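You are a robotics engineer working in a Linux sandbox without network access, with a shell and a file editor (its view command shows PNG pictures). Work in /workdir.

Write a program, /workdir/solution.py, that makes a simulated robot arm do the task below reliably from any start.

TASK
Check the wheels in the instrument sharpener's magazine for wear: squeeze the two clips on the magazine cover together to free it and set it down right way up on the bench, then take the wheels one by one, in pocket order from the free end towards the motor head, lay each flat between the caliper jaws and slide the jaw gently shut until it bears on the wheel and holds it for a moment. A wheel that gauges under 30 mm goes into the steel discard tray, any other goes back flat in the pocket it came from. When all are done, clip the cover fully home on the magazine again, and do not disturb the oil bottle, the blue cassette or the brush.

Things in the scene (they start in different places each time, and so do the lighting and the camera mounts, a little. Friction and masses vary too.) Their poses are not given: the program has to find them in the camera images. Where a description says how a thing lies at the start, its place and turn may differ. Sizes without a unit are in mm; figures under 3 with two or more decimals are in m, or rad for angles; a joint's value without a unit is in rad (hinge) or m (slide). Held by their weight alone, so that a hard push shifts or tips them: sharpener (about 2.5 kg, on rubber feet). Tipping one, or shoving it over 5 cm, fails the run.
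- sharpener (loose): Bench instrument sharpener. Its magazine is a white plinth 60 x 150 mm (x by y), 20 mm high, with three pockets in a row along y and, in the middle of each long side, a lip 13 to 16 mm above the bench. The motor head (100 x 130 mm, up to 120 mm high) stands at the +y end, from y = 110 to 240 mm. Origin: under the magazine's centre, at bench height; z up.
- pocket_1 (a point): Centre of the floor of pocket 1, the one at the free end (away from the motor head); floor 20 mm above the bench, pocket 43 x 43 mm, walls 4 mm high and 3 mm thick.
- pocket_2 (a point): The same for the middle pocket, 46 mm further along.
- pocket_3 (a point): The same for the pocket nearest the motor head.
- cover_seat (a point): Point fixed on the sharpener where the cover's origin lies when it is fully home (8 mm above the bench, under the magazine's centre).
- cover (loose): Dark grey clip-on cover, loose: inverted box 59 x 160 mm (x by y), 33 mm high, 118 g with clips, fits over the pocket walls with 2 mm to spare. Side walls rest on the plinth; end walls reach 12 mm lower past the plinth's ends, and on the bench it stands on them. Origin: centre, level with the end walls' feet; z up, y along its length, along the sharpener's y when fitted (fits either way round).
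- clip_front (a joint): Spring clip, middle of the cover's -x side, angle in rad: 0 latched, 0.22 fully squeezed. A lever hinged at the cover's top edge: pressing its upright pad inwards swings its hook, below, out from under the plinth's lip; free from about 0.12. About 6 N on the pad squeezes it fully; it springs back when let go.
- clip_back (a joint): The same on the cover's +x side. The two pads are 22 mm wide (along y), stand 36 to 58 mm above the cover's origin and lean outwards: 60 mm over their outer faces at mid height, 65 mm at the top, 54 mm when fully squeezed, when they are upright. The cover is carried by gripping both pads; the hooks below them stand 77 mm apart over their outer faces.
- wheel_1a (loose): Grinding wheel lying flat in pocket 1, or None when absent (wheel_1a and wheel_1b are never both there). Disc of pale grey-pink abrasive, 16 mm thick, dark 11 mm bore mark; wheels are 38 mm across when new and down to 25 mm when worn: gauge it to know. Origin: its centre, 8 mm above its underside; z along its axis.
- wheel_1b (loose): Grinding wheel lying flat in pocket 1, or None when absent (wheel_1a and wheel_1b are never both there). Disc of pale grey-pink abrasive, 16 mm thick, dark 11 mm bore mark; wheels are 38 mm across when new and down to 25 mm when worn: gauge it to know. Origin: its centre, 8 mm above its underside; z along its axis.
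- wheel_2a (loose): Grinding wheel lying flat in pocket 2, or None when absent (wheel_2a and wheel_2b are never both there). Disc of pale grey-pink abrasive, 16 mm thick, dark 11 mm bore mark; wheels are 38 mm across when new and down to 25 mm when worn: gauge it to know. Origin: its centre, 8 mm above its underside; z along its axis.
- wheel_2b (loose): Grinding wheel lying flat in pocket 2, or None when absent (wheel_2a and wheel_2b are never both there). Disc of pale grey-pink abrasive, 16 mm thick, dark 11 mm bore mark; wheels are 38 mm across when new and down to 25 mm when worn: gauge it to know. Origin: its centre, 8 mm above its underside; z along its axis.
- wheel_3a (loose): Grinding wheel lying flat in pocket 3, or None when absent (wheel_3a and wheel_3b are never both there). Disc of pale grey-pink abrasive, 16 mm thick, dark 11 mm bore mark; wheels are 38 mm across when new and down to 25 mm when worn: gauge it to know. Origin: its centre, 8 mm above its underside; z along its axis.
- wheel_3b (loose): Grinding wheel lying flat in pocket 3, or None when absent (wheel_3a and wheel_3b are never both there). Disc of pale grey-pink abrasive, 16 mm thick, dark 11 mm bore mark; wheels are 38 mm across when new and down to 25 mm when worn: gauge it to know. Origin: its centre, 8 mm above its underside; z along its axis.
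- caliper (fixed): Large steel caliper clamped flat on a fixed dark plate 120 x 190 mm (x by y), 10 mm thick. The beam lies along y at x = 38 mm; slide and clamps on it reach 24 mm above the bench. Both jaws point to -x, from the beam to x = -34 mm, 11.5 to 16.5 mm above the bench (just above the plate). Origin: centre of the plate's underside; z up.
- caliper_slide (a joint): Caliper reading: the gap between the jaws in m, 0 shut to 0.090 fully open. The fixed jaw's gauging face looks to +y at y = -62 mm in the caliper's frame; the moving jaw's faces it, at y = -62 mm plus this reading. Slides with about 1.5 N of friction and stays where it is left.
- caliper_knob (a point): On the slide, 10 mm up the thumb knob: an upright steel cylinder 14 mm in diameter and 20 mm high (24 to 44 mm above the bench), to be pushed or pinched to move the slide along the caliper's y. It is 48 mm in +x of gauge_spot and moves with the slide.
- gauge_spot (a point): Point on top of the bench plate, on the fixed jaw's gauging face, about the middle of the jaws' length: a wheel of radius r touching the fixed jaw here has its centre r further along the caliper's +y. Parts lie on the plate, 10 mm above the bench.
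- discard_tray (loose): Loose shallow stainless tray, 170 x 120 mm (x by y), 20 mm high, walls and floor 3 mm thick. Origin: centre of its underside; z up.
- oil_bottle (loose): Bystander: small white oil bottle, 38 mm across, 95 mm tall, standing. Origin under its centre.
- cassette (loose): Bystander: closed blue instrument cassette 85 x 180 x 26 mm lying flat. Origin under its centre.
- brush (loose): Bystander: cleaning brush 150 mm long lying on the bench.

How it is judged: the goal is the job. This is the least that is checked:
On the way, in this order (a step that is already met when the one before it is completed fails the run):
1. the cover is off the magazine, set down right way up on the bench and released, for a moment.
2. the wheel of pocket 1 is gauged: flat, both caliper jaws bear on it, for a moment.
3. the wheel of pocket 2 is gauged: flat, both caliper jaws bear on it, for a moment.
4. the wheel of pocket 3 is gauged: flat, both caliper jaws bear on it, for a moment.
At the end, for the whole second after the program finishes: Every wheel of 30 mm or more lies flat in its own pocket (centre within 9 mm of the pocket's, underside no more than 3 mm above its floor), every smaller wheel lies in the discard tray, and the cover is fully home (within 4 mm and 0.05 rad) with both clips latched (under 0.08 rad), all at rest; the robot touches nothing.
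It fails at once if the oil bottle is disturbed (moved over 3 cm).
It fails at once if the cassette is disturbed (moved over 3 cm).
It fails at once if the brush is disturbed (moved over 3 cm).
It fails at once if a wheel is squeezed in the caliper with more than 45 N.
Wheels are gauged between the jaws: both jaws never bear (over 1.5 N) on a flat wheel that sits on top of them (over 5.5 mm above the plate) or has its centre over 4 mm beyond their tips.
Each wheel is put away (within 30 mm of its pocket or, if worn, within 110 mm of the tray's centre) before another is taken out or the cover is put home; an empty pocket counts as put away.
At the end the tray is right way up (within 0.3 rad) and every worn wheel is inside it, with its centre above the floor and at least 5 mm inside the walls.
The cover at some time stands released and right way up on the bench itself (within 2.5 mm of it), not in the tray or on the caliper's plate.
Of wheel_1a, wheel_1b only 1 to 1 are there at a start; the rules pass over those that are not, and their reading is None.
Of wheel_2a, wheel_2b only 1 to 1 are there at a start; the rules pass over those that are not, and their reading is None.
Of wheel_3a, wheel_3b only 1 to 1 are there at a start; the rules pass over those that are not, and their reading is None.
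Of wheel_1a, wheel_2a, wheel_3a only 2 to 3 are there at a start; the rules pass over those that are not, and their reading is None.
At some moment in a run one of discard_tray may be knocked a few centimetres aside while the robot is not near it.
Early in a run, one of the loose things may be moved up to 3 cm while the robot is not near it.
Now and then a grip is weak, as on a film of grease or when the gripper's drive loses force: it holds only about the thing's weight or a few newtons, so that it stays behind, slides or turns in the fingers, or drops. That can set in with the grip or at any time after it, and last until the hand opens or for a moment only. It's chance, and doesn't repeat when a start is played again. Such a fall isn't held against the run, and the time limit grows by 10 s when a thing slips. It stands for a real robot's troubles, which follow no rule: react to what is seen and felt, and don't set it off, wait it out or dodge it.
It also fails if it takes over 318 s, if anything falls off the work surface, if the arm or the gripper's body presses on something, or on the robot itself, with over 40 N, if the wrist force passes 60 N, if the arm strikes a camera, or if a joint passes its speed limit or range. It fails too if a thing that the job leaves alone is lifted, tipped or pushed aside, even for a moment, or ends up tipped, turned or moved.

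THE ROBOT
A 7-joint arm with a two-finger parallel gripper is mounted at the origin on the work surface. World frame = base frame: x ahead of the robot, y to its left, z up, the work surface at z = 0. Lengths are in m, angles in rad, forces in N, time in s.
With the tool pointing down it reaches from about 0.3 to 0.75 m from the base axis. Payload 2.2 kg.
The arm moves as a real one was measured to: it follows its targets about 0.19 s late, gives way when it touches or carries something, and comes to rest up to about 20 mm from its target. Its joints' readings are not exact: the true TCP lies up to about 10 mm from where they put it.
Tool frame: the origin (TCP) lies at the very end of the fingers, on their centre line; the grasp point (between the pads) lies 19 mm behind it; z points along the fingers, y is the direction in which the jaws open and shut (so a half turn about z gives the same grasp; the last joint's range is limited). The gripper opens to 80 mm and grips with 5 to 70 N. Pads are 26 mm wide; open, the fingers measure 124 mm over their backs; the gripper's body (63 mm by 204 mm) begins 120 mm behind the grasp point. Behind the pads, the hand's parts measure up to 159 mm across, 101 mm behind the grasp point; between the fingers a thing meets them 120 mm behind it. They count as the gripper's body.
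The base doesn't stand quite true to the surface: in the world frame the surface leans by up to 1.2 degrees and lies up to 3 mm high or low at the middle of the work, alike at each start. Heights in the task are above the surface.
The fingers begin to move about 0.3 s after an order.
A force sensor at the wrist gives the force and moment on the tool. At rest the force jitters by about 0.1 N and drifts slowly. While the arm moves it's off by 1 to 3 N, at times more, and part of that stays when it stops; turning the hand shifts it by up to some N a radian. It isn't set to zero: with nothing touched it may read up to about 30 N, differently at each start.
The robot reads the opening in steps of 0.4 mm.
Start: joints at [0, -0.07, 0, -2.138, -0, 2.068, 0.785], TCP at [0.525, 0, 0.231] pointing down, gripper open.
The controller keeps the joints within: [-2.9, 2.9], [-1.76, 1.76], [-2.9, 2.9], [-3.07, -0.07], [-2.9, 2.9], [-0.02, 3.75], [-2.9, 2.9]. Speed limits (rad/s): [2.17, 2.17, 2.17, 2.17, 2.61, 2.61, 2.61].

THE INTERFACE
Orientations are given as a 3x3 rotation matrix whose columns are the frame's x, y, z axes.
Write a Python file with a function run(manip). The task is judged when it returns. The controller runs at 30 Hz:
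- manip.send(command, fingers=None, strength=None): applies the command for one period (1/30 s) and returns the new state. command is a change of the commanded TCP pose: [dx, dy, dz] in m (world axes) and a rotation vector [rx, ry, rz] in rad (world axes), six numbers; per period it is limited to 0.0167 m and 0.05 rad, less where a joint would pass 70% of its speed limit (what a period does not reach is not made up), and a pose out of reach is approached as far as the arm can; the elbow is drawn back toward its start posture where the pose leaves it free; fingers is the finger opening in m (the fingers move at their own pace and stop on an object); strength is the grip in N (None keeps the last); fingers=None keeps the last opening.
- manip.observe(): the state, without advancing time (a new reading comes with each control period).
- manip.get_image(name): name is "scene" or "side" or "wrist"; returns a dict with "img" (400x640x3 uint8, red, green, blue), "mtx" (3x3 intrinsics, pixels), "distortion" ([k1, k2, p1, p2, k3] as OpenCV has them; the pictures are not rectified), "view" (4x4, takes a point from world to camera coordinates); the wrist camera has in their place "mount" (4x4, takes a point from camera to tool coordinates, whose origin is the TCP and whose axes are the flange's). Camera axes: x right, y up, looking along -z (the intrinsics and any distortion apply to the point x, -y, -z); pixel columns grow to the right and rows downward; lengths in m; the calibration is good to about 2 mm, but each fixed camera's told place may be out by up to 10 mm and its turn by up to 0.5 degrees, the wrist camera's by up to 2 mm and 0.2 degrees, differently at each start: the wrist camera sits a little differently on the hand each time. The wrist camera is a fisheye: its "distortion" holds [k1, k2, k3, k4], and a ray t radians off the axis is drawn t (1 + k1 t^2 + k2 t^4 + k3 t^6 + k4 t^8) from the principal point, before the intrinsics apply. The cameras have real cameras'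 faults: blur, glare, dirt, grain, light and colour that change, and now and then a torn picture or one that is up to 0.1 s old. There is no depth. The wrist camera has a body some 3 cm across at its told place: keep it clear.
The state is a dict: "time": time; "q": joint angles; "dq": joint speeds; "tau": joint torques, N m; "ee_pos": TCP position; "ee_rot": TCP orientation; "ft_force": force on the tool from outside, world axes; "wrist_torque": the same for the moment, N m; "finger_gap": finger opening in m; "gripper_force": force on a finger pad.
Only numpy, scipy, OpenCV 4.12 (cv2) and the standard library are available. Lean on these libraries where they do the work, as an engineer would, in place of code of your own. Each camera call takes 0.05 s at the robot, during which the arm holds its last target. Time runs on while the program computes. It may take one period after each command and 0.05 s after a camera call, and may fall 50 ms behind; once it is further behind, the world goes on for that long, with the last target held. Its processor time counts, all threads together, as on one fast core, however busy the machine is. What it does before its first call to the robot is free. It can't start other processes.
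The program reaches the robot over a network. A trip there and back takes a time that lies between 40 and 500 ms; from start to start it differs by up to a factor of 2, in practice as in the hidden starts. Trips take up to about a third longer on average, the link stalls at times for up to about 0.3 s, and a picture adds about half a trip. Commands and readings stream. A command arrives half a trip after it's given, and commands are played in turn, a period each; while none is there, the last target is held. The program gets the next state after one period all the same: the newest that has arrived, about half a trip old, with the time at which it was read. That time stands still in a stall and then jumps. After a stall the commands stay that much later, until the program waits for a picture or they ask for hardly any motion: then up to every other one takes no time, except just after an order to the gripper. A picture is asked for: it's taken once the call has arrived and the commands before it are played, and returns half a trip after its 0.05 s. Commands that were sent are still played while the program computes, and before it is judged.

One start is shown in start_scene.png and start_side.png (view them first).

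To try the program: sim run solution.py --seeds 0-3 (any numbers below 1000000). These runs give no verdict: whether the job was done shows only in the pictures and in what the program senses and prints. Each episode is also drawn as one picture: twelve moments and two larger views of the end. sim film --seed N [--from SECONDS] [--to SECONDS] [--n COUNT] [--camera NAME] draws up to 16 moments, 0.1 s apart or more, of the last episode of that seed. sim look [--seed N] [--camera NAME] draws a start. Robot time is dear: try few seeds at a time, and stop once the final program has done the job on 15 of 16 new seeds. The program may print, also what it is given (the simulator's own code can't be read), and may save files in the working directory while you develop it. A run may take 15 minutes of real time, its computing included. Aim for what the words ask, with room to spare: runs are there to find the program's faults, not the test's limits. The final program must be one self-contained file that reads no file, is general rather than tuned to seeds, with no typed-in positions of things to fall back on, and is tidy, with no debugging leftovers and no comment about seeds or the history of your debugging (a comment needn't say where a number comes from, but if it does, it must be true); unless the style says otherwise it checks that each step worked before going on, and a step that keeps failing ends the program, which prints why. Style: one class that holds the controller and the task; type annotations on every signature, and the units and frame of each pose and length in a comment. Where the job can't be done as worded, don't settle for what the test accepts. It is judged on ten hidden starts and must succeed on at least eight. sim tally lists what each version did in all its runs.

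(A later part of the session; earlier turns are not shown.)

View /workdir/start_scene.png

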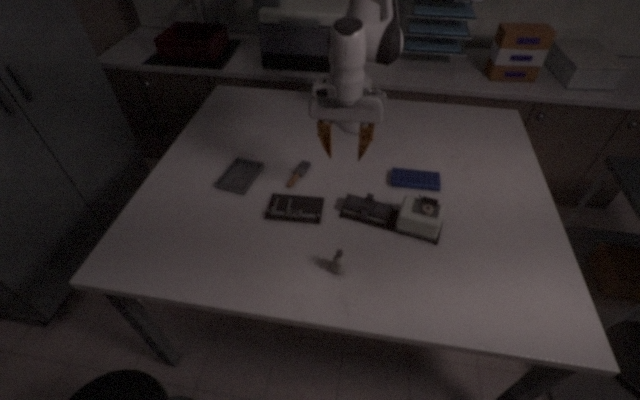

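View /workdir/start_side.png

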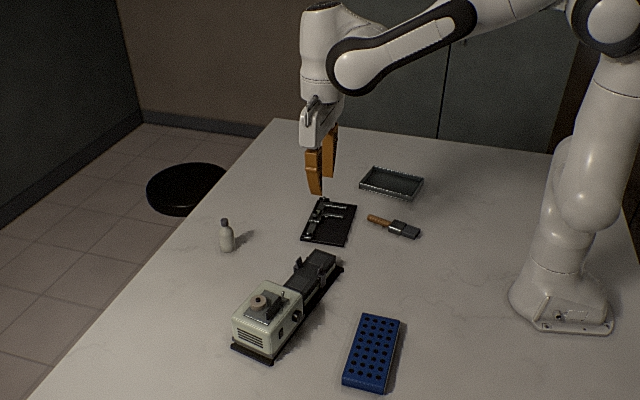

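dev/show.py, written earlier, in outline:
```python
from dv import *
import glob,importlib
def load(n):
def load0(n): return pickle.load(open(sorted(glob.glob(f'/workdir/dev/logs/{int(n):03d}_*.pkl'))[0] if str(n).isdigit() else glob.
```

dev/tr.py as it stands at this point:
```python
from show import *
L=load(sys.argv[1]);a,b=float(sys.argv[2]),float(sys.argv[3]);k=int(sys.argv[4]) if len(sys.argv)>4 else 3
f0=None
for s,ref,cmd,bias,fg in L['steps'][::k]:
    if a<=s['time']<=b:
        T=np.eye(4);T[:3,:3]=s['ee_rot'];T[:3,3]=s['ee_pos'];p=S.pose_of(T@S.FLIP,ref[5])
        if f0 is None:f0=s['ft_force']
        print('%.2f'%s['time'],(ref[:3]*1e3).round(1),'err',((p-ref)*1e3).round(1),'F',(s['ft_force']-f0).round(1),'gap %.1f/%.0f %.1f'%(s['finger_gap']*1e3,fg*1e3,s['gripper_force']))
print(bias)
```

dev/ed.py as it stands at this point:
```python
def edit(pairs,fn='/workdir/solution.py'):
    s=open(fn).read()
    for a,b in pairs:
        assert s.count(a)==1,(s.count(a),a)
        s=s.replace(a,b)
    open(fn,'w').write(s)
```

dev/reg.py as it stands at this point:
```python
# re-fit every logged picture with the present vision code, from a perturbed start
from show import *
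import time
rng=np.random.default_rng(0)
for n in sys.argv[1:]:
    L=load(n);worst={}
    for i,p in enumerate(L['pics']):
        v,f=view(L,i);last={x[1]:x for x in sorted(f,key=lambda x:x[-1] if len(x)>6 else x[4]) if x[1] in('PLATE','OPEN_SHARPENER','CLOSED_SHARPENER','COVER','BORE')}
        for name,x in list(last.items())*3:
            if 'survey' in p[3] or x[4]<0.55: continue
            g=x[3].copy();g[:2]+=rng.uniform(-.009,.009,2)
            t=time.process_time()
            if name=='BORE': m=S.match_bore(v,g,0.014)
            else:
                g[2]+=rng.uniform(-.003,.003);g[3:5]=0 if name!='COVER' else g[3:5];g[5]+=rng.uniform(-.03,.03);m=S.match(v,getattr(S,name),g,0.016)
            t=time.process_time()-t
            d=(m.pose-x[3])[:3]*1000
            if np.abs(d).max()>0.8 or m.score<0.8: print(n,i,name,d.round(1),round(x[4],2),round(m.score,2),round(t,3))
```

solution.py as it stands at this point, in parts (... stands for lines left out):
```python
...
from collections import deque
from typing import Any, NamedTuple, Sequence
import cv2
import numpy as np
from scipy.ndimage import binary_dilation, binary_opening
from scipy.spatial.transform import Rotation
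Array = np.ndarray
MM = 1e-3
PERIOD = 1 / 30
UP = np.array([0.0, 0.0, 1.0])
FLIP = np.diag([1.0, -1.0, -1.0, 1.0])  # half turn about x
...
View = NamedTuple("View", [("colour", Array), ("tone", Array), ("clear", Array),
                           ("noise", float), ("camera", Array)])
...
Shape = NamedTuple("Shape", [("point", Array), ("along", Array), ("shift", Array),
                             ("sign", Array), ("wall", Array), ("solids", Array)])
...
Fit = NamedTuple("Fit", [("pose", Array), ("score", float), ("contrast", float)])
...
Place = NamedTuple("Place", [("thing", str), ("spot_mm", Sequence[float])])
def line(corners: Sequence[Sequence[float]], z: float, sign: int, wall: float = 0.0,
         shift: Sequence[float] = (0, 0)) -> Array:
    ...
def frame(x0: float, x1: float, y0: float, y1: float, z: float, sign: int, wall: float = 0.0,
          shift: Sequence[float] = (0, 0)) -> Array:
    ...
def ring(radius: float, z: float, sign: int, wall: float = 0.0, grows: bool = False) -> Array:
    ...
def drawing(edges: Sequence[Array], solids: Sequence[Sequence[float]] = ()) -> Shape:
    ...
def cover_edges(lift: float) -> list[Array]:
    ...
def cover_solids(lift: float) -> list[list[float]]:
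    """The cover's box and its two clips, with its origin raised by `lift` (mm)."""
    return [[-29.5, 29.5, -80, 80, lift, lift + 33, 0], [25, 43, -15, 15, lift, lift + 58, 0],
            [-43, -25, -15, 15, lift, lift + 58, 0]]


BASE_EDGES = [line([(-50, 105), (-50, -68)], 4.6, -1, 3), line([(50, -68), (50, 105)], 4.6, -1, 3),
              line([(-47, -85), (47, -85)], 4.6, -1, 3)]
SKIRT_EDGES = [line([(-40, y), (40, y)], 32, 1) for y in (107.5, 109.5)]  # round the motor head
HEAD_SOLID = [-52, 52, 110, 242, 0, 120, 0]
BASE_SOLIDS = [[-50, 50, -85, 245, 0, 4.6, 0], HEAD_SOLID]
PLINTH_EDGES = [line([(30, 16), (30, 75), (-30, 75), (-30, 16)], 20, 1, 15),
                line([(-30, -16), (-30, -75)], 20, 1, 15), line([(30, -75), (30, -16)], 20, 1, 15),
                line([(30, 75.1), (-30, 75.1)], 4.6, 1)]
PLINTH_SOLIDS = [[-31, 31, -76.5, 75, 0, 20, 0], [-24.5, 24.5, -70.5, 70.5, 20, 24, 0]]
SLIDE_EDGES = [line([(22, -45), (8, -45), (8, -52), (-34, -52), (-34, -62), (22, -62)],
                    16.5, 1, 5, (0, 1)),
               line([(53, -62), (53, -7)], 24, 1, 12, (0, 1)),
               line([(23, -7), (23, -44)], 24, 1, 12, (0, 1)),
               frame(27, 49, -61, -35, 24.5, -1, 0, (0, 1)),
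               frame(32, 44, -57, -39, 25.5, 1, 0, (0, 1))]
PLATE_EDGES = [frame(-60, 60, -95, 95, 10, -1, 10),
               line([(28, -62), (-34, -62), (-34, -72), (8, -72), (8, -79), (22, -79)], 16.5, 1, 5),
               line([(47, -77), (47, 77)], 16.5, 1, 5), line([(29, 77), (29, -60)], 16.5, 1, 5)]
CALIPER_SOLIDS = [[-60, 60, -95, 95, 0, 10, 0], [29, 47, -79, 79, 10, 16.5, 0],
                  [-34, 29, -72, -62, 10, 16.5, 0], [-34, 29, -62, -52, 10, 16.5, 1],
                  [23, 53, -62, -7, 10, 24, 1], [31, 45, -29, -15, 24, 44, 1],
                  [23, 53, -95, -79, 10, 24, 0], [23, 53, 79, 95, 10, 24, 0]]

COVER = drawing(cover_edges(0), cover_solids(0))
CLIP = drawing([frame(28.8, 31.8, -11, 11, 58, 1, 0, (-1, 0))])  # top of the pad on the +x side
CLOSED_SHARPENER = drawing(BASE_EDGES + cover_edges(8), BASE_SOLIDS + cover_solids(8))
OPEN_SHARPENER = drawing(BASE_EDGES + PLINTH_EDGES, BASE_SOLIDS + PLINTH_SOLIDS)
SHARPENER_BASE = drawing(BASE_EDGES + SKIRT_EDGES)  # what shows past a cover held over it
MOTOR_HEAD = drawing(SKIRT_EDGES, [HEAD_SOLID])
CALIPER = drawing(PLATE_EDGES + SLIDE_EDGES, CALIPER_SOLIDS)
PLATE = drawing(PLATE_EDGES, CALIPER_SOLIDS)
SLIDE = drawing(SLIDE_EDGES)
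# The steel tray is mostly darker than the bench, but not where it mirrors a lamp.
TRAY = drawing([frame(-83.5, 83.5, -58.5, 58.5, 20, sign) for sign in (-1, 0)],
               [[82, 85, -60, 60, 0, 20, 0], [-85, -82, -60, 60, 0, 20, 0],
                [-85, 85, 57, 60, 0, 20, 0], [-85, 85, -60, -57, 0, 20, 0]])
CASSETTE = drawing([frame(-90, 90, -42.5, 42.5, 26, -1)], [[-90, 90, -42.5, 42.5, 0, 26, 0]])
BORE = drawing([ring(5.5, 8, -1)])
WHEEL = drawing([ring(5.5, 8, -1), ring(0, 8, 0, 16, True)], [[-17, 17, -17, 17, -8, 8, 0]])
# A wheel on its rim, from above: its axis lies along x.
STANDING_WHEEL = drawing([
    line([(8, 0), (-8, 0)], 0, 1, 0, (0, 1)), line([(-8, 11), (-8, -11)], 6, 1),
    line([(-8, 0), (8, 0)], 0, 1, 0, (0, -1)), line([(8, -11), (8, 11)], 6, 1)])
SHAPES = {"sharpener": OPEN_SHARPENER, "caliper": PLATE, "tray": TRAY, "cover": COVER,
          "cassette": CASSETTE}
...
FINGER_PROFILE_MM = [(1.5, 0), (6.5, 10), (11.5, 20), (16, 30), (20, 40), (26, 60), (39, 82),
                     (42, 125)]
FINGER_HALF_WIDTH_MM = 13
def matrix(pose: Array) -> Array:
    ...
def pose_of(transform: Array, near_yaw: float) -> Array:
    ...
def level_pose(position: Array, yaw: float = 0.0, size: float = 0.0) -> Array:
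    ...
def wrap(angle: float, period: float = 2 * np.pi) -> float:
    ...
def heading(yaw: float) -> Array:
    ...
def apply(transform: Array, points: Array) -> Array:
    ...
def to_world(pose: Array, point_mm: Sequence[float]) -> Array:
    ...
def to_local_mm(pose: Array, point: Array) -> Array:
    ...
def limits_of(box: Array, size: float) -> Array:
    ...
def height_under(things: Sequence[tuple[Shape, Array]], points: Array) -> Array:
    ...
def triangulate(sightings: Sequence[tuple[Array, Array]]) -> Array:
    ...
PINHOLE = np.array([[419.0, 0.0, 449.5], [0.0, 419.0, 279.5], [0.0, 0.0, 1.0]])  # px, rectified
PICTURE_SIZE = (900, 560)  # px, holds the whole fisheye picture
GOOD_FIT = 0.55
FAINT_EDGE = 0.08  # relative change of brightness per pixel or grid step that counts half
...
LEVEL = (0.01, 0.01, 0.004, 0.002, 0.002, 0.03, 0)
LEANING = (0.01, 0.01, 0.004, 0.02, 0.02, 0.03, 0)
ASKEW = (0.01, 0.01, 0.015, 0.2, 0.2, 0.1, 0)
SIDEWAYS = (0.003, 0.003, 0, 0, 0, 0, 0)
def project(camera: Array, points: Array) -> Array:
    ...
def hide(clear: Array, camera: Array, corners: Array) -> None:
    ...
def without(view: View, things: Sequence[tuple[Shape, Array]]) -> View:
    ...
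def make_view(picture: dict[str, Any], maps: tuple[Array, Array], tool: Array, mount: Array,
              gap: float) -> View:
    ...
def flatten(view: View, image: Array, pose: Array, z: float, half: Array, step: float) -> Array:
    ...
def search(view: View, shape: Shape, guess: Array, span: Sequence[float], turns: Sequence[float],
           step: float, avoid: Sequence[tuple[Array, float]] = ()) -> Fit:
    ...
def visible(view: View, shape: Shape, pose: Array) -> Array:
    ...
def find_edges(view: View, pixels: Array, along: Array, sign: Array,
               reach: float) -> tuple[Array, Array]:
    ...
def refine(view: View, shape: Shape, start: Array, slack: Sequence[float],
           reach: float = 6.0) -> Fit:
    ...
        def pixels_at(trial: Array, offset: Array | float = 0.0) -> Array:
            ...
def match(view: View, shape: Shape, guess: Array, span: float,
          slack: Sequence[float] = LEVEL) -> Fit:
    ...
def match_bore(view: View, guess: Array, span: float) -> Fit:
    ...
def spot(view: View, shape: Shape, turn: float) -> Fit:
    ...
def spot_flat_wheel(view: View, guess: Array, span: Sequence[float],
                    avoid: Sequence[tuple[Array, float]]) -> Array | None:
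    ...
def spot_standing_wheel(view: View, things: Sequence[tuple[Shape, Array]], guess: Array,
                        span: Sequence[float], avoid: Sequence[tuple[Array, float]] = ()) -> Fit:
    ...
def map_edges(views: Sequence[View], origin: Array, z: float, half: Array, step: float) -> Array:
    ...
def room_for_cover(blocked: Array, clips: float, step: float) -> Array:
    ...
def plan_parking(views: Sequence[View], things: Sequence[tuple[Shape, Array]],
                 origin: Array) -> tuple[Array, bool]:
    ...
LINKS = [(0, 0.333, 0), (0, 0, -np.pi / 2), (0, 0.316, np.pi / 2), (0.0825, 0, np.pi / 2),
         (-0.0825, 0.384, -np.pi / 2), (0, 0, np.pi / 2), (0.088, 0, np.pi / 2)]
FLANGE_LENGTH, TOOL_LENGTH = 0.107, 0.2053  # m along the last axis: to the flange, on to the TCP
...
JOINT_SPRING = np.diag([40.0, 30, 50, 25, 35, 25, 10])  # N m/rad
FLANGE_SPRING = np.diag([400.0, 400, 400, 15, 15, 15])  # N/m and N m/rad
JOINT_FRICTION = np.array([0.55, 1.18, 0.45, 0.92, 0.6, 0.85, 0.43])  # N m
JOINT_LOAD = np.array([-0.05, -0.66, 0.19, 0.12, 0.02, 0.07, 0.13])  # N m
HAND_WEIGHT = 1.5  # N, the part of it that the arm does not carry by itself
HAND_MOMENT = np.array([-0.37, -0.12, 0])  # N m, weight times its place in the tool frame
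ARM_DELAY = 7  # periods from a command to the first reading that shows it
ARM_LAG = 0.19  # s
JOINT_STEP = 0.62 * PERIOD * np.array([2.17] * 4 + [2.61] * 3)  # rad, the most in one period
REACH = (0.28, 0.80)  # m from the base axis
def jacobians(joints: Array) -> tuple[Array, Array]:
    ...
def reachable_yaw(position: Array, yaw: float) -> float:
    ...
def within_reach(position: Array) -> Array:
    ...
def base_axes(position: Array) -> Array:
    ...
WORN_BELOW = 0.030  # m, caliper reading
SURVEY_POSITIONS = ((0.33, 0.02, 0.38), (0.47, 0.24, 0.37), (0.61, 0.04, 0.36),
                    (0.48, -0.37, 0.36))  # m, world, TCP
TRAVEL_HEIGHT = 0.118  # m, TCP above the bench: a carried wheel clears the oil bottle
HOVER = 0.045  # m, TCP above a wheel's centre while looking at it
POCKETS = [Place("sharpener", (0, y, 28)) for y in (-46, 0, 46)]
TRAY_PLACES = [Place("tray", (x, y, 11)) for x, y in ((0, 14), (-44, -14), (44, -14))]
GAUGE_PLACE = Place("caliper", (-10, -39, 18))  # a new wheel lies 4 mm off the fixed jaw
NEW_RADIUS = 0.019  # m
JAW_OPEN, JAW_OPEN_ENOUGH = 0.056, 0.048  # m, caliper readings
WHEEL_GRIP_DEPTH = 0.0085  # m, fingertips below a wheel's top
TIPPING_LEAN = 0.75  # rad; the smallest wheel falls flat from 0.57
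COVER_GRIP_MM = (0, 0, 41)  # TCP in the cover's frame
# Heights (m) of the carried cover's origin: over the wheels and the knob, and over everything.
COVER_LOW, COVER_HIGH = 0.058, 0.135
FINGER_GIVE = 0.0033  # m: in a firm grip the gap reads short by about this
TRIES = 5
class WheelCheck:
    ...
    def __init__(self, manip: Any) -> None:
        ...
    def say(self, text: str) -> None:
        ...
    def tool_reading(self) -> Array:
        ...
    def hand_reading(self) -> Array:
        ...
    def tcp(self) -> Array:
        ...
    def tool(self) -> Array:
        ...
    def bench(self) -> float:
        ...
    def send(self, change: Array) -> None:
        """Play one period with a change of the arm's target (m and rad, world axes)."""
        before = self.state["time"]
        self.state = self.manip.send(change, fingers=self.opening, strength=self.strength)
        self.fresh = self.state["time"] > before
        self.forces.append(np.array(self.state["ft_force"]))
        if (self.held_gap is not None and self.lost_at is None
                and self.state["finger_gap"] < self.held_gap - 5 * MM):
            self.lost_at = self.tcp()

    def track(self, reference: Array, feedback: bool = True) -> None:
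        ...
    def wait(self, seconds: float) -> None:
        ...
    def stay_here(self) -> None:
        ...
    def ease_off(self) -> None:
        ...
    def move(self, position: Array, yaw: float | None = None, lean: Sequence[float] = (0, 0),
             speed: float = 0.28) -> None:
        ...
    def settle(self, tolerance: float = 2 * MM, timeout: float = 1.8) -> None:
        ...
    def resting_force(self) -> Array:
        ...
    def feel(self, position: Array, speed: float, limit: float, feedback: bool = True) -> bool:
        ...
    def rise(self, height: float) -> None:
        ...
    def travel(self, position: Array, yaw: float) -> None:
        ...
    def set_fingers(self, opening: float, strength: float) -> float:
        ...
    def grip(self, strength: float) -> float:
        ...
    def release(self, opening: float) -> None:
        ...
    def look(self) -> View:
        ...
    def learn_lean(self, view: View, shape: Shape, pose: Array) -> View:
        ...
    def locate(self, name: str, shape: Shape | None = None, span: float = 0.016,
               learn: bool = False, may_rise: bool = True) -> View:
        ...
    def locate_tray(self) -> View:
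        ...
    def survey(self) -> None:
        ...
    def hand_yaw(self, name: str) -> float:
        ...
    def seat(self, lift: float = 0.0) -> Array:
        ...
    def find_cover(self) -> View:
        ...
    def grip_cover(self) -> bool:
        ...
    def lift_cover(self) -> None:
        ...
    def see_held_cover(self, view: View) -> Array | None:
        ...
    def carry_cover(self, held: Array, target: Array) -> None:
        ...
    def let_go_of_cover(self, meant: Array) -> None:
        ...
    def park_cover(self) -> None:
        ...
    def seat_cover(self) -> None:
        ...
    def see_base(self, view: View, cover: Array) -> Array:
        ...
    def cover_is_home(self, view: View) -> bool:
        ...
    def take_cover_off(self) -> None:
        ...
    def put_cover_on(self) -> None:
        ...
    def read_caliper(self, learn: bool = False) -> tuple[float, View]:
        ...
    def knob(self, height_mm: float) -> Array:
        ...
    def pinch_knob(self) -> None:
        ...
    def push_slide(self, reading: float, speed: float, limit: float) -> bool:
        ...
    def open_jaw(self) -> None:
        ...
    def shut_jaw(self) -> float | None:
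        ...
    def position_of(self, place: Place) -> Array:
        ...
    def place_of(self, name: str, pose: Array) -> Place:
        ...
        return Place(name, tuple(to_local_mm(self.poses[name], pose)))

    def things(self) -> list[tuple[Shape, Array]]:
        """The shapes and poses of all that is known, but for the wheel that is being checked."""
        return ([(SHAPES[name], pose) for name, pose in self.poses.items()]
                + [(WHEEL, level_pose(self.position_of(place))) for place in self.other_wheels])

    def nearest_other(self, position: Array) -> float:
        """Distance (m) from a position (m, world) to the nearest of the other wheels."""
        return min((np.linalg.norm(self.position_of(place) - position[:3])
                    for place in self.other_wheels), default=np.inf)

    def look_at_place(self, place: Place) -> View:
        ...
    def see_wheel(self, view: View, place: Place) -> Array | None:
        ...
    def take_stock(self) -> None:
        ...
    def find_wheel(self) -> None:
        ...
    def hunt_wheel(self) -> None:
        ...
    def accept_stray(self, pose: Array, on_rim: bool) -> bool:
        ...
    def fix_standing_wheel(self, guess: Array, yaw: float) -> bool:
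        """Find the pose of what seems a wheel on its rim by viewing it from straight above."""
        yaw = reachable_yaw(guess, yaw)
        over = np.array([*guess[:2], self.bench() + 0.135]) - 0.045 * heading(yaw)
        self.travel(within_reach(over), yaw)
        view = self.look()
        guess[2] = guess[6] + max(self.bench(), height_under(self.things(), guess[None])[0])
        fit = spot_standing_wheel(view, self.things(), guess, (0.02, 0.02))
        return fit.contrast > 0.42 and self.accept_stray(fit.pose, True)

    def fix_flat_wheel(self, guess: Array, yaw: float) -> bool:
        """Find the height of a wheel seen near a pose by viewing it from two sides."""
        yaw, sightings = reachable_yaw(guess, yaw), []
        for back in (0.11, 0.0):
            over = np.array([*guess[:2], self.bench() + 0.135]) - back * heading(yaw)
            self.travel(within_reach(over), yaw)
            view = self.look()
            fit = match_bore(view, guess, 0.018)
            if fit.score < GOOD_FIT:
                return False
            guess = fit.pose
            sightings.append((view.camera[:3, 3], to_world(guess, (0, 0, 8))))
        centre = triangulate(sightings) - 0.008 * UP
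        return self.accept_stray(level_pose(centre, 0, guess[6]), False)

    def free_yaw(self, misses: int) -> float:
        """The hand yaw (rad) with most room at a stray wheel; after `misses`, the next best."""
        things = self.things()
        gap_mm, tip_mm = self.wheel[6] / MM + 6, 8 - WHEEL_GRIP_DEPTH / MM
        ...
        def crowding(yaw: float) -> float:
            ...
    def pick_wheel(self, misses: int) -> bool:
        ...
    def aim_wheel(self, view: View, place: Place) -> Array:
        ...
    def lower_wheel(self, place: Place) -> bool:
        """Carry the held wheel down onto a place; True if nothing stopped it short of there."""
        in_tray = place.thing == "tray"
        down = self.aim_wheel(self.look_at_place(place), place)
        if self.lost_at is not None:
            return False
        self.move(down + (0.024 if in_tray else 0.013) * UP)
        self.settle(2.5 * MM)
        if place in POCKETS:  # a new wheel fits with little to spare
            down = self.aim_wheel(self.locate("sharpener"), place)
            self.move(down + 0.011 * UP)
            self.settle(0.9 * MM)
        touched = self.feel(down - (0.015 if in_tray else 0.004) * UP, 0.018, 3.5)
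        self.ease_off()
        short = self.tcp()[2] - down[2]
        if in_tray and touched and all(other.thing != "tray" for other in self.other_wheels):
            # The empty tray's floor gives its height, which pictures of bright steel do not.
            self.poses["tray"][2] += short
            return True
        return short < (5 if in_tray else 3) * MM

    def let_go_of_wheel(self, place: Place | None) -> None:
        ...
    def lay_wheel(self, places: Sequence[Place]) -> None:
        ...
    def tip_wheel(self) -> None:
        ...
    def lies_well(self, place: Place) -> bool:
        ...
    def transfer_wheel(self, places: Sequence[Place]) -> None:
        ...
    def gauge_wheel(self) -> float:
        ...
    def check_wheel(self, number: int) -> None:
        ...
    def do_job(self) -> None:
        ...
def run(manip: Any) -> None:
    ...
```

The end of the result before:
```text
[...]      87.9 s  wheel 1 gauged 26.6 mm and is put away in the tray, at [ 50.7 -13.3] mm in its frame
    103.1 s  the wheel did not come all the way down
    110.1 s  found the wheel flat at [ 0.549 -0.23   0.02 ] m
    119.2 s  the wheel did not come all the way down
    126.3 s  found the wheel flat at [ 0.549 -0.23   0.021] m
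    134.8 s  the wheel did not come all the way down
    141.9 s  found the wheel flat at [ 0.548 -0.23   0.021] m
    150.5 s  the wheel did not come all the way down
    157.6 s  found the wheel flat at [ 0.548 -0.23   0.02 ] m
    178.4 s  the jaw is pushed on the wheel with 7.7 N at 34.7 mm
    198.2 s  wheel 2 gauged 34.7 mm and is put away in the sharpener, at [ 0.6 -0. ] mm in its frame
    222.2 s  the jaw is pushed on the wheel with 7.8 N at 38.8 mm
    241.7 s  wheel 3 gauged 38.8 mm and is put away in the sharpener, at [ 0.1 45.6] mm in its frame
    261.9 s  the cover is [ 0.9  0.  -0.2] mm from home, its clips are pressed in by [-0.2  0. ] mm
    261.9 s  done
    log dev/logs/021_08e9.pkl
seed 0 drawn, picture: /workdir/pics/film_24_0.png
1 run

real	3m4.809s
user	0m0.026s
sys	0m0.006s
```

```bash
cd /workdir/dev; cat > t19.py <<'E'
from show import *
# seen heights against touch heights
for n in sys.argv[1:]:
    L=load0(n);st=L['steps'];T=np.array([s[0]['time'] for s in st]);Z=np.array([s[0]['ee_pos'][2] for s in st]);G=np.array([s[0]['finger_gap'] for s in st]);O=np.array([s[4] for s in st])
    for i,p in enumerate(L['pics']):
        f=[x for x in L['fits'] if x[0]==i and x[1] in('PLATE','OPEN_SHARPENER','CALIPER')]
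        if not f: continue
        x=max(f,key=lambda x:x[-1] if len(x)>6 else x[4]);t=p[2]['time'];w=(T>t)&(T<t+5)
        kind='lay ' if 'lower_wheel' in p[3] else 'find' if 'find_wheel' in p[3] else 'other'
        c=18 if x[1]!='OPEN_SHARPENER' else 28
        print(n,i,round(t,1),kind,x[1][:5],'z %.1f'%(x[3][2]*1e3),'%.2f'%x[4],'lowest tcp - wheel centre %.1f'%(Z[w].min()*1e3-x[3][2]*1e3-c) if kind!='other' else '')
E
python3 t19.py 21; python3 t19.py 7 14 | grep -v other
```

```text
21 7 13.3 other PLATE z -2.1 0.92 
21 8 13.6 other CALIP z -2.2 0.99 
21 9 15.5 other CALIP z -2.8 0.96 
21 10 21.3 other CALIP z -3.1 0.97 
21 18 43.8 other OPEN_ z 1.1 0.98 
21 19 44.7 find OPEN_ z 0.9 0.98 lowest tcp - wheel centre -0.2
21 21 54.6 lay  PLATE z -2.1 0.83 lowest tcp - wheel centre 1.5
21 22 59.1 find PLATE z -2.5 0.87 lowest tcp - wheel centre 13.0
21 23 60.7 other CALIP z -2.7 0.86 
21 24 68.2 other CALIP z -2.8 0.92 
21 25 71.3 other CALIP z -3.1 0.95 
21 26 72.8 find PLATE z -2.3 0.85 lowest tcp - wheel centre -0.5
21 31 92.0 find OPEN_ z 0.9 0.97 lowest tcp - wheel centre -0.2
21 32 101.0 lay  PLATE z -2.2 0.90 lowest tcp - wheel centre 3.9
21 37 116.8 lay  PLATE z -2.4 0.88 lowest tcp - wheel centre 4.3
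21 42 132.8 lay  PLATE z -2.4 0.92 lowest tcp - wheel centre 4.7
21 47 148.4 lay  PLATE z -2.4 0.92 lowest tcp - wheel centre 4.1
21 52 164.2 lay  PLATE z -2.4 0.93 lowest tcp - wheel centre -3.1
21 53 169.2 find PLATE z -2.4 0.94 lowest tcp - wheel centre 12.7
21 56 171.3 other CALIP z -2.7 0.87 
21 57 178.2 other CALIP z -2.8 0.94 
21 58 181.1 other CALIP z -2.8 0.97 
21 59 182.7 find PLATE z -2.4 0.84 lowest tcp - wheel centre -0.5
21 60 191.7 lay  OPEN_ z 0.6 0.92 lowest tcp - wheel centre -1.4
21 62 193.4 lay  OPEN_ z 0.8 0.88 lowest tcp - wheel centre -1.6
21 63 198.2 find OPEN_ z 0.9 0.97 lowest tcp - wheel centre 0.0
21 64 199.6 find OPEN_ z 1.1 0.90 lowest tcp - wheel centre -0.2
21 65 208.5 lay  PLATE z -2.2 0.92 lowest tcp - wheel centre 0.9
21 66 213.7 find PLATE z -2.6 0.93 lowest tcp - wheel centre 13.2
21 67 215.2 other CALIP z -2.5 0.90 
21 68 222.0 other CALIP z -2.6 0.93 
21 69 224.9 other CALIP z -2.9 0.97 
21 70 226.4 find PLATE z -2.5 0.83 lowest tcp - wheel centre -0.4
21 71 235.4 lay  OPEN_ z 0.8 0.94 lowest tcp - wheel centre -1.4
21 72 237.4 lay  OPEN_ z 0.9 0.93 lowest tcp - wheel centre -1.5
21 73 241.7 find OPEN_ z 0.7 0.95 lowest tcp - wheel centre 36.6
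7 13 39.7 find OPEN_ z 2.2 0.98 lowest tcp - wheel centre 0.1
7 14 48.7 lay  PLATE z -0.9 0.96 lowest tcp - wheel centre 1.4
7 15 53.2 find PLATE z -0.9 0.93 lowest tcp - wheel centre 12.9
7 19 66.0 find PLATE z -1.1 0.98 lowest tcp - wheel centre -0.1
7 20 75.0 lay  OPEN_ z 1.7 0.65 lowest tcp - wheel centre -0.6
7 21 76.2 lay  OPEN_ z 1.7 0.52 lowest tcp - wheel centre -0.6
7 22 76.4 lay  OPEN_ z 1.9 0.57 lowest tcp - wheel centre -0.8
7 23 80.3 find OPEN_ z 2.0 0.98 lowest tcp - wheel centre 0.5
7 25 81.8 find OPEN_ z 2.4 0.98 lowest tcp - wheel centre 0.1
7 26 90.8 lay  PLATE z -1.0 0.98 lowest tcp - wheel centre 1.3
7 27 95.7 find PLATE z -0.6 0.97 lowest tcp - wheel centre 12.7
7 31 108.5 find PLATE z -0.9 0.85 lowest tcp - wheel centre -0.1
7 33 118.5 lay  OPEN_ z 2.1 0.97 lowest tcp - wheel centre -0.4
7 34 119.7 lay  OPEN_ z 2.1 0.97 lowest tcp - wheel centre -0.4
7 35 124.0 find OPEN_ z 2.1 0.98 lowest tcp - wheel centre 0.7
7 36 125.6 find OPEN_ z 2.5 0.93 lowest tcp - wheel centre 0.3
7 37 134.7 lay  PLATE z -0.9 0.98 lowest tcp - wheel centre 1.0
7 38 139.2 find PLATE z -1.2 0.94 lowest tcp - wheel centre 13.3
7 42 152.8 find PLATE z -0.9 0.93 lowest tcp - wheel centre -0.1
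14 17 37.8 find OPEN_ z 1.1 0.98 lowest tcp - wheel centre 0.3
14 22 75.2 lay  PLATE z -1.9 0.83 lowest tcp - wheel centre 1.1
14 23 79.6 find PLATE z -2.0 0.87 lowest tcp - wheel centre 14.1
14 27 94.0 find PLATE z -2.4 0.80 lowest tcp - wheel centre 0.3
14 30 112.2 find OPEN_ z 1.1 0.98 lowest tcp - wheel centre 0.2
14 35 149.1 lay  PLATE z -1.8 0.84 lowest tcp - wheel centre 0.8
14 36 153.5 find PLATE z -2.0 0.87 lowest tcp - wheel centre 13.9
14 40 167.3 find PLATE z -2.2 0.80 lowest tcp - wheel centre 0.2
```

```bash
cd /workdir/dev; python3 show.py 21 "(21,32,35,36,37,52)" 1.15; python3 tr.py 21 92 104 3 | cut -c1-140
```

View /workdir/dev/m1.png

```text
92.10 [549.4  33.8  73.2] err [-0.6 -0.2  0.6  0.4  2.1  1.2] F [0. 0. 0.] gap 51.9/52 0.0
92.30 [549.4  33.2  64.9] err [-0.4  0.2  8.8 -0.5  1.8  1.3] F [0.3 0.4 0.1] gap 51.9/52 0.0
92.50 [549.3  32.2  50.9] err [ 0.3 -0.2 20.  -2.8 -1.5 -0. ] F [ 0.4 -0.   0.2] gap 51.9/52 0.0
92.70 [549.2  31.7  44.2] err [-0.6  0.3 13.9 -0.4 -1.6 -0.6] F [ 0.4  0.1 -0.4] gap 51.9/52 0.0
92.90 [549.2  31.7  43.9] err [-1.3 -0.   2.   2.1  2.6 -2.2] F [ 0.1 -0.  -0.3] gap 51.9/52 0.0
93.10 [549.2  31.7  43.9] err [-1.9 -0.8 -0.3 -0.5  5.  -2.3] F [-0.1 -0.4 -0.2] gap 51.9/52 0.0
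93.30 [549.2  31.7  42. ] err [-1.2 -0.5  1.7 -1.4  2.6 -1.2] F [ 0.4 -0.2 -0. ] gap 51.9/52 0.0
93.50 [549.2  31.7  36.2] err [-0.4 -0.4  7.5 -0.7  0.3 -1. ] F [-0.1  0.2 -0.1] gap 51.9/52 0.0
93.70 [549.2  31.7  30.3] err [-0.1 -0.7 10.5 -1.  -0.4 -1.3] F [ 0.4 -0.   0.1] gap 51.9/52 0.0
93.90 [549.2  31.7  28.4] err [-0.2 -0.5  5.6 -0.6  0.4 -1.2] F [ 0.4 -0.3  0.4] gap 51.9/52 0.0
94.10 [549.2  31.7  28.4] err [-0.8 -0.5  0.6 -0.5  2.7 -1.2] F [-0.3  0.1  0.3] gap 51.9/52 0.0
94.30 [549.2  31.7  28.4] err [-0.6 -0.5  0.5 -0.6  2.1 -1.2] F [ 0.4 -0.2  0.4] gap 51.9/52 0.0
94.50 [549.2  31.7  28.4] err [-0.2 -0.4  0.5 -0.4  0.8 -1.1] F [ 0.2 -0.1  0.4] gap 51.9/0 0.0
94.70 [549.2  31.7  28.4] err [-0.2 -0.4  0.4 -0.5  0.8 -1.1] F [0.3 0.  0.3] gap 51.5/0 0.0
94.90 [549.2  31.7  28.4] err [-0.2 -0.4  0.4 -0.5  0.8 -1.1] F [-0.5 -0.3  0.3] gap 33.7/0 0.1
95.10 [549.1  31.4  29.5] err [-0.   0.  -0.8 -0.   0.1  0. ] F [-0.3  0.1  1.6] gap 30.6/0 20.0
95.30 [549.1  31.4  37.5] err [ 0.  -0.1 -8.8 -0.3  0.2 -0.7] F [ 0.1 -0.1 -0.1] gap 30.6/0 20.0
95.50 [549.1  31.4  48.3] err [  0.5  -0.6 -16.5  -1.2  -0.9  -1.4] F [ 0.   0.4 -0.4] gap 30.6/0 20.0
95.70 [549.1  31.4  50.7] err [ 0.1 -0.8 -8.2 -1.6 -0.6 -1.3] F [ 0.  -0.2 -0.2] gap 30.6/0 20.0
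95.90 [549.1  31.4  51.5] err [ 0.6 -0.6 -0.4 -1.9 -4.  -1.4] F [-0.2  0.4  0.2] gap 30.6/0 20.0
96.10 [549.1  31.4  60.4] err [ 0.5 -0.6 -8.5 -1.8 -4.  -1.4] F [ 0.  -0.1 -0.2] gap 30.6/0 20.0
96.30 [549.1  31.4  78.8] err [ -0.6  -0.7 -25.6  -1.5  -0.7  -1.1] F [ 0.3 -0.4 -1.1] gap 30.6/0 20.0
96.50 [549.1  31.4  98.9] err [  0.4  -1.  -31.3  -2.5   2.8  -1.3] F [-0.   0.1 -0.9] gap 30.6/0 20.0
96.70 [549.1  31.4 109.3] err [  2.6  -1.  -17.6  -3.3  -0.2  -2. ] F [0.5 0.4 0.4] gap 30.6/0 20.0
96.90 [549.1  29.8 111. ] err [ 1.9  0.6 -3.  -3.5 -3.7 14.4] F [ 0.1 -0.1  0. ] gap 27.5/0 20.0
97.10 [549.   19.7 111.3] err [  1.8  10.4   0.6  -2.2  -5.8 115.5] F [ 0.2 -0.  -0.6] gap 27.5/0 20.0
97.30 [548.8   0.2 111.9] err [  1.9  22.6  -0.2  -2.3  -4.6 245.8] F [ 0.2  0.7 -0.5] gap 27.5/0 20.0
97.50 [548.6 -23.2 112.6] err [  2.4  29.1  -0.9  -5.3  -4.3 320.7] F [ 0.6  1.4 -0.1] gap 27.5/0 20.0
97.70 [548.4 -46.6 113.3] err [  2.4  29.6  -1.6  -8.6  -4.1 334.2] F [2.5 2.4 0. ] gap 27.5/0 20.0
97.90 [548.2 -70.  114. ] err [  1.5  29.8  -2.1  -9.7  -3.8 336. ] F [ 3.5  2.9 -0.7] gap 27.5/0 20.0
98.10 [548.  -93.4 114.7] err [ -0.1  29.   -2.   -9.1  -3.8 335.3] F [ 4.9  4.3 -1.1] gap 27.5/0 20.0
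98.30 [ 547.8 -116.8  115.4] err [ -1.4  28.4  -0.8  -8.8  -4.  334.5] F [ 6.   4.6 -0.4] gap 27.5/0 20.0
98.50 [ 547.6 -140.2  116.2] err [ -2.   29.   -0.5  -8.8  -3.7 334.4] F [ 7.2  3.8 -0.4] gap 27.5/0 20.0
98.70 [ 547.4 -163.6  116.9] err [ -2.4  29.4  -0.7  -8.8  -2.9 334.2] F [ 9.1  2.9 -0.1] gap 27.5/0 20.0
98.90 [ 547.1 -187.   117.6] err [ -2.7  29.7  -0.7  -8.7  -2.2 333.9] F [10.1  2.4  0.5] gap 27.5/0 20.0
99.10 [ 546.9 -209.6  118.3] err [ -2.9  29.3  -0.5  -8.3  -1.7 325.3] F [11.4  0.1  1. ] gap 27.5/0 20.0
99.30 [ 546.8 -224.4  118.7] err [ -3.1  21.3  -0.2  -7.9  -1.  240. ] F [11.9 -1.5 -0.6] gap 27.5/0 20.0
99.50 [ 546.8 -229.9  118.9] err [ -2.7   9.6  -0.   -6.7  -0.7 116.2] F [13.5 -1.6 -0.6] gap 27.5/0 20.0
99.70 [ 546.8 -229.9  113.5] err [-1.8  0.9  5.2 -9.1 -0.1 28.6] F [12.5 -2.2 -0.5] gap 27.5/0 20.0
99.90 [ 546.8 -229.9   98.7] err [-2.7 -0.7 17.7 -8.2  3.1 10.2] F [12.2 -2.4 -0.1] gap 27.5/0 20.0
100.10 [ 546.8 -229.9   77.8] err [-1.4 -0.2 28.8 -6.5  2.2 10.4] F [12.5 -2.5  0.4] gap 27.5/0 20.0
100.30 [ 546.8 -229.9   64.6] err [-1.   0.2 21.7 -4.4  1.1  6.6] F [11.8 -2.6 -0.4] gap 27.5/0 20.0
100.50 [ 546.8 -229.9   60.7] err [-2.  -0.8  6.7 -6.8  5.8  5.4] F [12.1 -1.8 -1. ] gap 27.5/0 20.0
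100.70 [ 546.8 -229.9   60.7] err [-1.9 -0.3 -0.9 -4.8  7.4  4.6] F [11.9 -2.6 -1. ] gap 27.5/0 20.0
101.12 [ 546.8 -229.8   59.9] err [-1.1  0.3 -0.6  1.2  3.5  1.3] F [12.4 -2.7 -0.6] gap 27.5/0 20.0
101.33 [ 546.7 -229.    51.9] err [-0.7 -0.4  7.6  1.4  2.3  0.8] F [12.4 -2.6 -0.5] gap 27.5/0 20.0
101.53 [ 546.7 -227.6   37.4] err [ 0.1 -0.7 19.7  2.  -0.7  0.1] F [12.4 -2.8 -0.1] gap 27.5/0 20.0
101.72 [ 546.7 -226.8   29.3] err [-0.7 -0.6 15.3  0.4 -0.5  0.4] F [13.  -2.4 -0.4] gap 27.5/0 20.0
101.92 [ 546.7 -226.8   28.6] err [-1.4  0.5  2.2  0.5  2.9  0.8] F [11.7 -2.5 -0.6] gap 27.5/0 20.0
102.12 [ 546.7 -226.8   28.6] err [-1.9  1.2 -1.4  1.8  5.2  1. ] F [12.3 -2.4 -0.2] gap 27.5/0 20.0
102.33 [ 546.7 -226.8   24.9] err [-2.   1.   2.1  2.2  5.   0.8] F [12.2 -2.1 -0.7] gap 27.5/0 20.0
102.53 [ 546.7 -226.8   21.3] err [-0.6  0.4  5.9  0.2  0.6  0.6] F [12.1 -2.3 -0.4] gap 27.5/0 20.0
102.72 [ 546.7 -226.8   17.7] err [-0.5  0.5  6.5  0.3  0.7  0.6] F [12.2 -2.2 -0.4] gap 27.5/0 20.0
102.92 [ 546.7 -226.8   14. ] err [-0.8  0.4  5.6  0.1  1.6  0.7] F [11.  -1.7  4.2] gap 27.5/0 20.0
103.12 [ 545.9 -226.4   19.7] err [ 0.3 -0.1  0.1  0.4 -1.1  0.2] F [10.7 -2.4  3. ] gap 27.5/46 20.0
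103.33 [ 545.9 -226.4   19.7] err [ 0.3 -0.1  0.1  0.4 -1.2  2.4] F [11.8 -2.4  1.9] gap 27.5/46 20.0
103.53 [ 545.9 -226.4   19.7] err [ 0.3 -0.1  0.1  0.3 -1.1  4.1] F [12.3 -2.5  0.3] gap 33.3/46 0.6
103.72 [ 546.3 -226.1   20.2] err [ 0.   0.1 -0.5  0.1  0.   0.1] F [12.1 -2.4 -0.2] gap 45.3/50 0.0
103.92 [ 546.3 -226.1   33.8] err [  0.1   0.3 -14.2   0.4  -0.1   0.7] F [12.5 -2.6 -0.2] gap 45.7/50 0.0
[-0.024  -0.0487  0.1519  0.1972  0.1264  0.0446 -0.0567]
```

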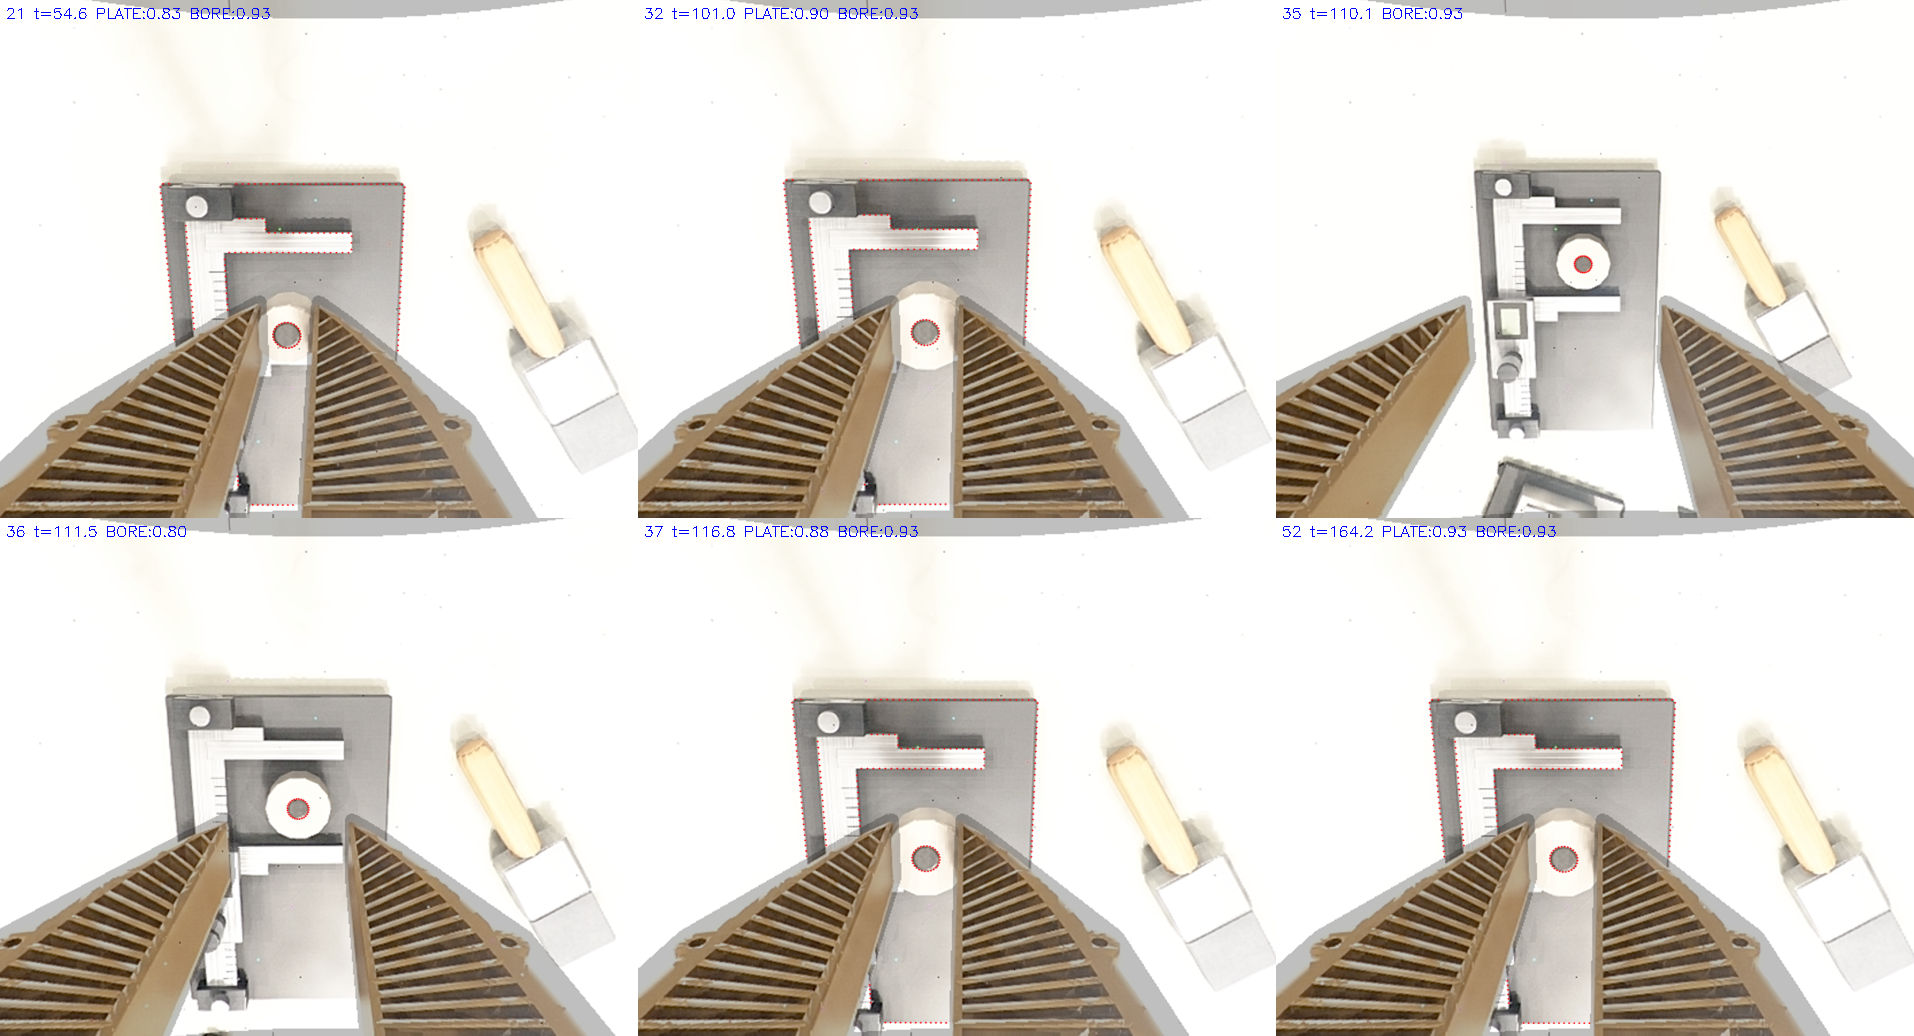

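```bash
cd /workdir/dev; python3 - <<'E'
from ed import edit
s=open('/workdir/solution.py').read()
def between(a,b): i=s.index(a);return s[i:s.index(b,i)]
edit([
('''               [[82, 85, -60, 60, 0, 20, 0], [-85, -82, -60, 60, 0, 20, 0],
''','''               [[-85, 85, -60, 60, 0, 3, 0],
                [82, 85, -60, 60, 0, 20, 0], [-85, -82, -60, 60, 0, 20, 0],
'''),
('[-24.5, 24.5, -70.5, 70.5, 20, 24, 0]]','[21.5, 24.5, -70.5, 70.5, 20, 24, 0],\n                 [-24.5, -21.5, -70.5, 70.5, 20, 24, 0], [-24.5, 24.5, 67.5, 70.5, 20, 24, 0],\n                 [-24.5, 24.5, -70.5, -67.5, 20, 24, 0]]'),
('''        centre = triangulate(sightings) - 0.008 * UP
        return self.accept_stray(level_pose(centre, 0, guess[6]), False)
''','''        centre = triangulate(sightings) - 0.008 * UP
        # If it rests on what is known to lie under it, that gives the better height.
        resting = self.support(centre) + 0.008
        if abs(centre[2] - resting) < 0.008:
            centre[2] = resting
        return self.accept_stray(level_pose(centre, 0, guess[6]), False)
'''),
('guess[6] + max(self.bench(), height_under(self.things(), guess[None])[0])','guess[6] + self.support(guess)'),
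('''    def nearest_other(''','''    def support(self, position: Array) -> float:
        """Height (m, world) of the known thing, or else the bench, at a position's x and y."""
        height = height_under(self.things(), position[None])[0]
        return height if np.isfinite(height) else self.bench()

    def nearest_other('''),
('''        return short < (5 if in_tray else 3) * MM
''','''        return short < EARLY_TOUCH[place.thing]
'''),
('NEW_RADIUS = ','''# How far (m) above its place a wheel may touch down. It may have slid in the fingers, or have met
# a pocket's wall or another wheel; that it is clear of the caliper's jaws shows in the picture.
EARLY_TOUCH = {"sharpener": 0.0015, "tray": 0.007, "caliper": 0.010}
NEW_RADIUS = '''),
('''                and self.state["finger_gap"] < self.held_gap - 5 * MM):''','''                and self.state["finger_gap"] < max(self.held_gap / 2, self.held_gap - 0.01)):'''),
])
E
python3 reg.py 21 14 | grep -v BORE | head -30; python3 t19.py 4 6 10 12 | grep 'lay  OPEN'; python3 t8.py 3 8 12 20
```

```text
21 7 PLATE [ 2.4  2.1 -0.3] 0.92 0.91 0.057
21 7 PLATE [ 2.4  2.1 -0.3] 0.92 0.91 0.057
21 7 PLATE [ 2.4  2.1 -0.3] 0.92 0.91 0.056
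21 23 PLATE [-0. -0. -0.] 0.68 0.68 0.054
21 23 PLATE [-0. -0. -0.] 0.68 0.68 0.055
21 23 PLATE [-0. -0. -0.] 0.68 0.68 0.054
21 56 PLATE [-0.  -0.1  0. ] 0.71 0.69 0.055
21 56 PLATE [-0.  -0.1  0. ] 0.71 0.69 0.054
21 56 PLATE [-0.  -0.1  0. ] 0.71 0.69 0.052
21 67 PLATE [ 0. -0. -0.] 0.81 0.78 0.053
21 67 PLATE [ 0. -0. -0.] 0.81 0.78 0.053
14 7 PLATE [ 1.2  1.6 -0.2] 0.86 0.86 0.054
14 7 PLATE [ 1.2  1.6 -0.2] 0.86 0.86 0.054
14 7 PLATE [ 1.2  1.6 -0.2] 0.86 0.86 0.054
14 10 CLOSED_SHARPENER [-0.9  0.1  0.1] 0.99 0.99 0.049
14 10 CLOSED_SHARPENER [-0.9  0.1  0.1] 0.99 0.99 0.049
14 10 CLOSED_SHARPENER [-0.9  0.1  0. ] 0.99 0.99 0.048
14 24 PLATE [-0.  -0.1 -0. ] 0.79 0.72 0.059
14 24 PLATE [-0.  -0.1 -0. ] 0.79 0.72 0.057
14 24 PLATE [-0.  -0.1 -0. ] 0.79 0.72 0.056
4 34 121.1 lay  OPEN_ z 0.0 0.97 lowest tcp - wheel centre -0.7
4 43 164.5 lay  OPEN_ z 0.4 0.95 lowest tcp - wheel centre -0.9
6 44 141.5 lay  OPEN_ z 0.4 0.98 lowest tcp - wheel centre -0.7
6 45 143.1 lay  OPEN_ z 0.6 0.92 lowest tcp - wheel centre -0.9
10 22 68.7 lay  OPEN_ z 0.5 0.97 lowest tcp - wheel centre -1.2
10 23 70.2 lay  OPEN_ z 0.7 0.84 lowest tcp - wheel centre -1.3
10 32 111.6 lay  OPEN_ z 0.4 0.92 lowest tcp - wheel centre 44.5
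10 38 128.2 lay  OPEN_ z 0.4 0.96 lowest tcp - wheel centre -0.5
10 39 129.4 lay  OPEN_ z 0.6 0.93 lowest tcp - wheel centre -0.7
3 cali [ 0.45 -0.06  0.16] 0.65 shar [ 0.62  0.03 -0.19] 0.61 cass [0.35 0.27 1.28] 0.62 tray [ 0.53 -0.37  0.03] 0.58 True [ 108. -188.    0.] 0.87
8 cali [ 0.47 -0.06  0.16] 0.66 shar [ 0.64  0.05 -0.05] 0.63 cass [ 0.4   0.28 -1.52] 0.7 tray [ 0.59 -0.28 -1.11] 0.55 True [-364.  100.    0.] 0.81
12 cali [ 0.58 -0.19 -0.19] 0.67 shar [0.59 0.06 0.13] 0.68 cass [ 0.34  0.27 -1.28] 0.72 tray [ 0.48 -0.42 -0.85] 0.59 True [-128.    0.    0.] 1.1
20 cali [ 0.55 -0.21  0.16] 0.67 shar [ 0.56  0.02 -0.21] 0.59 cass [ 0.38  0.3  -1.49] 0.55 tray [ 0.45 -0.47 -0.93] 0.46 True [-128.    0.    0.] 1.08
```

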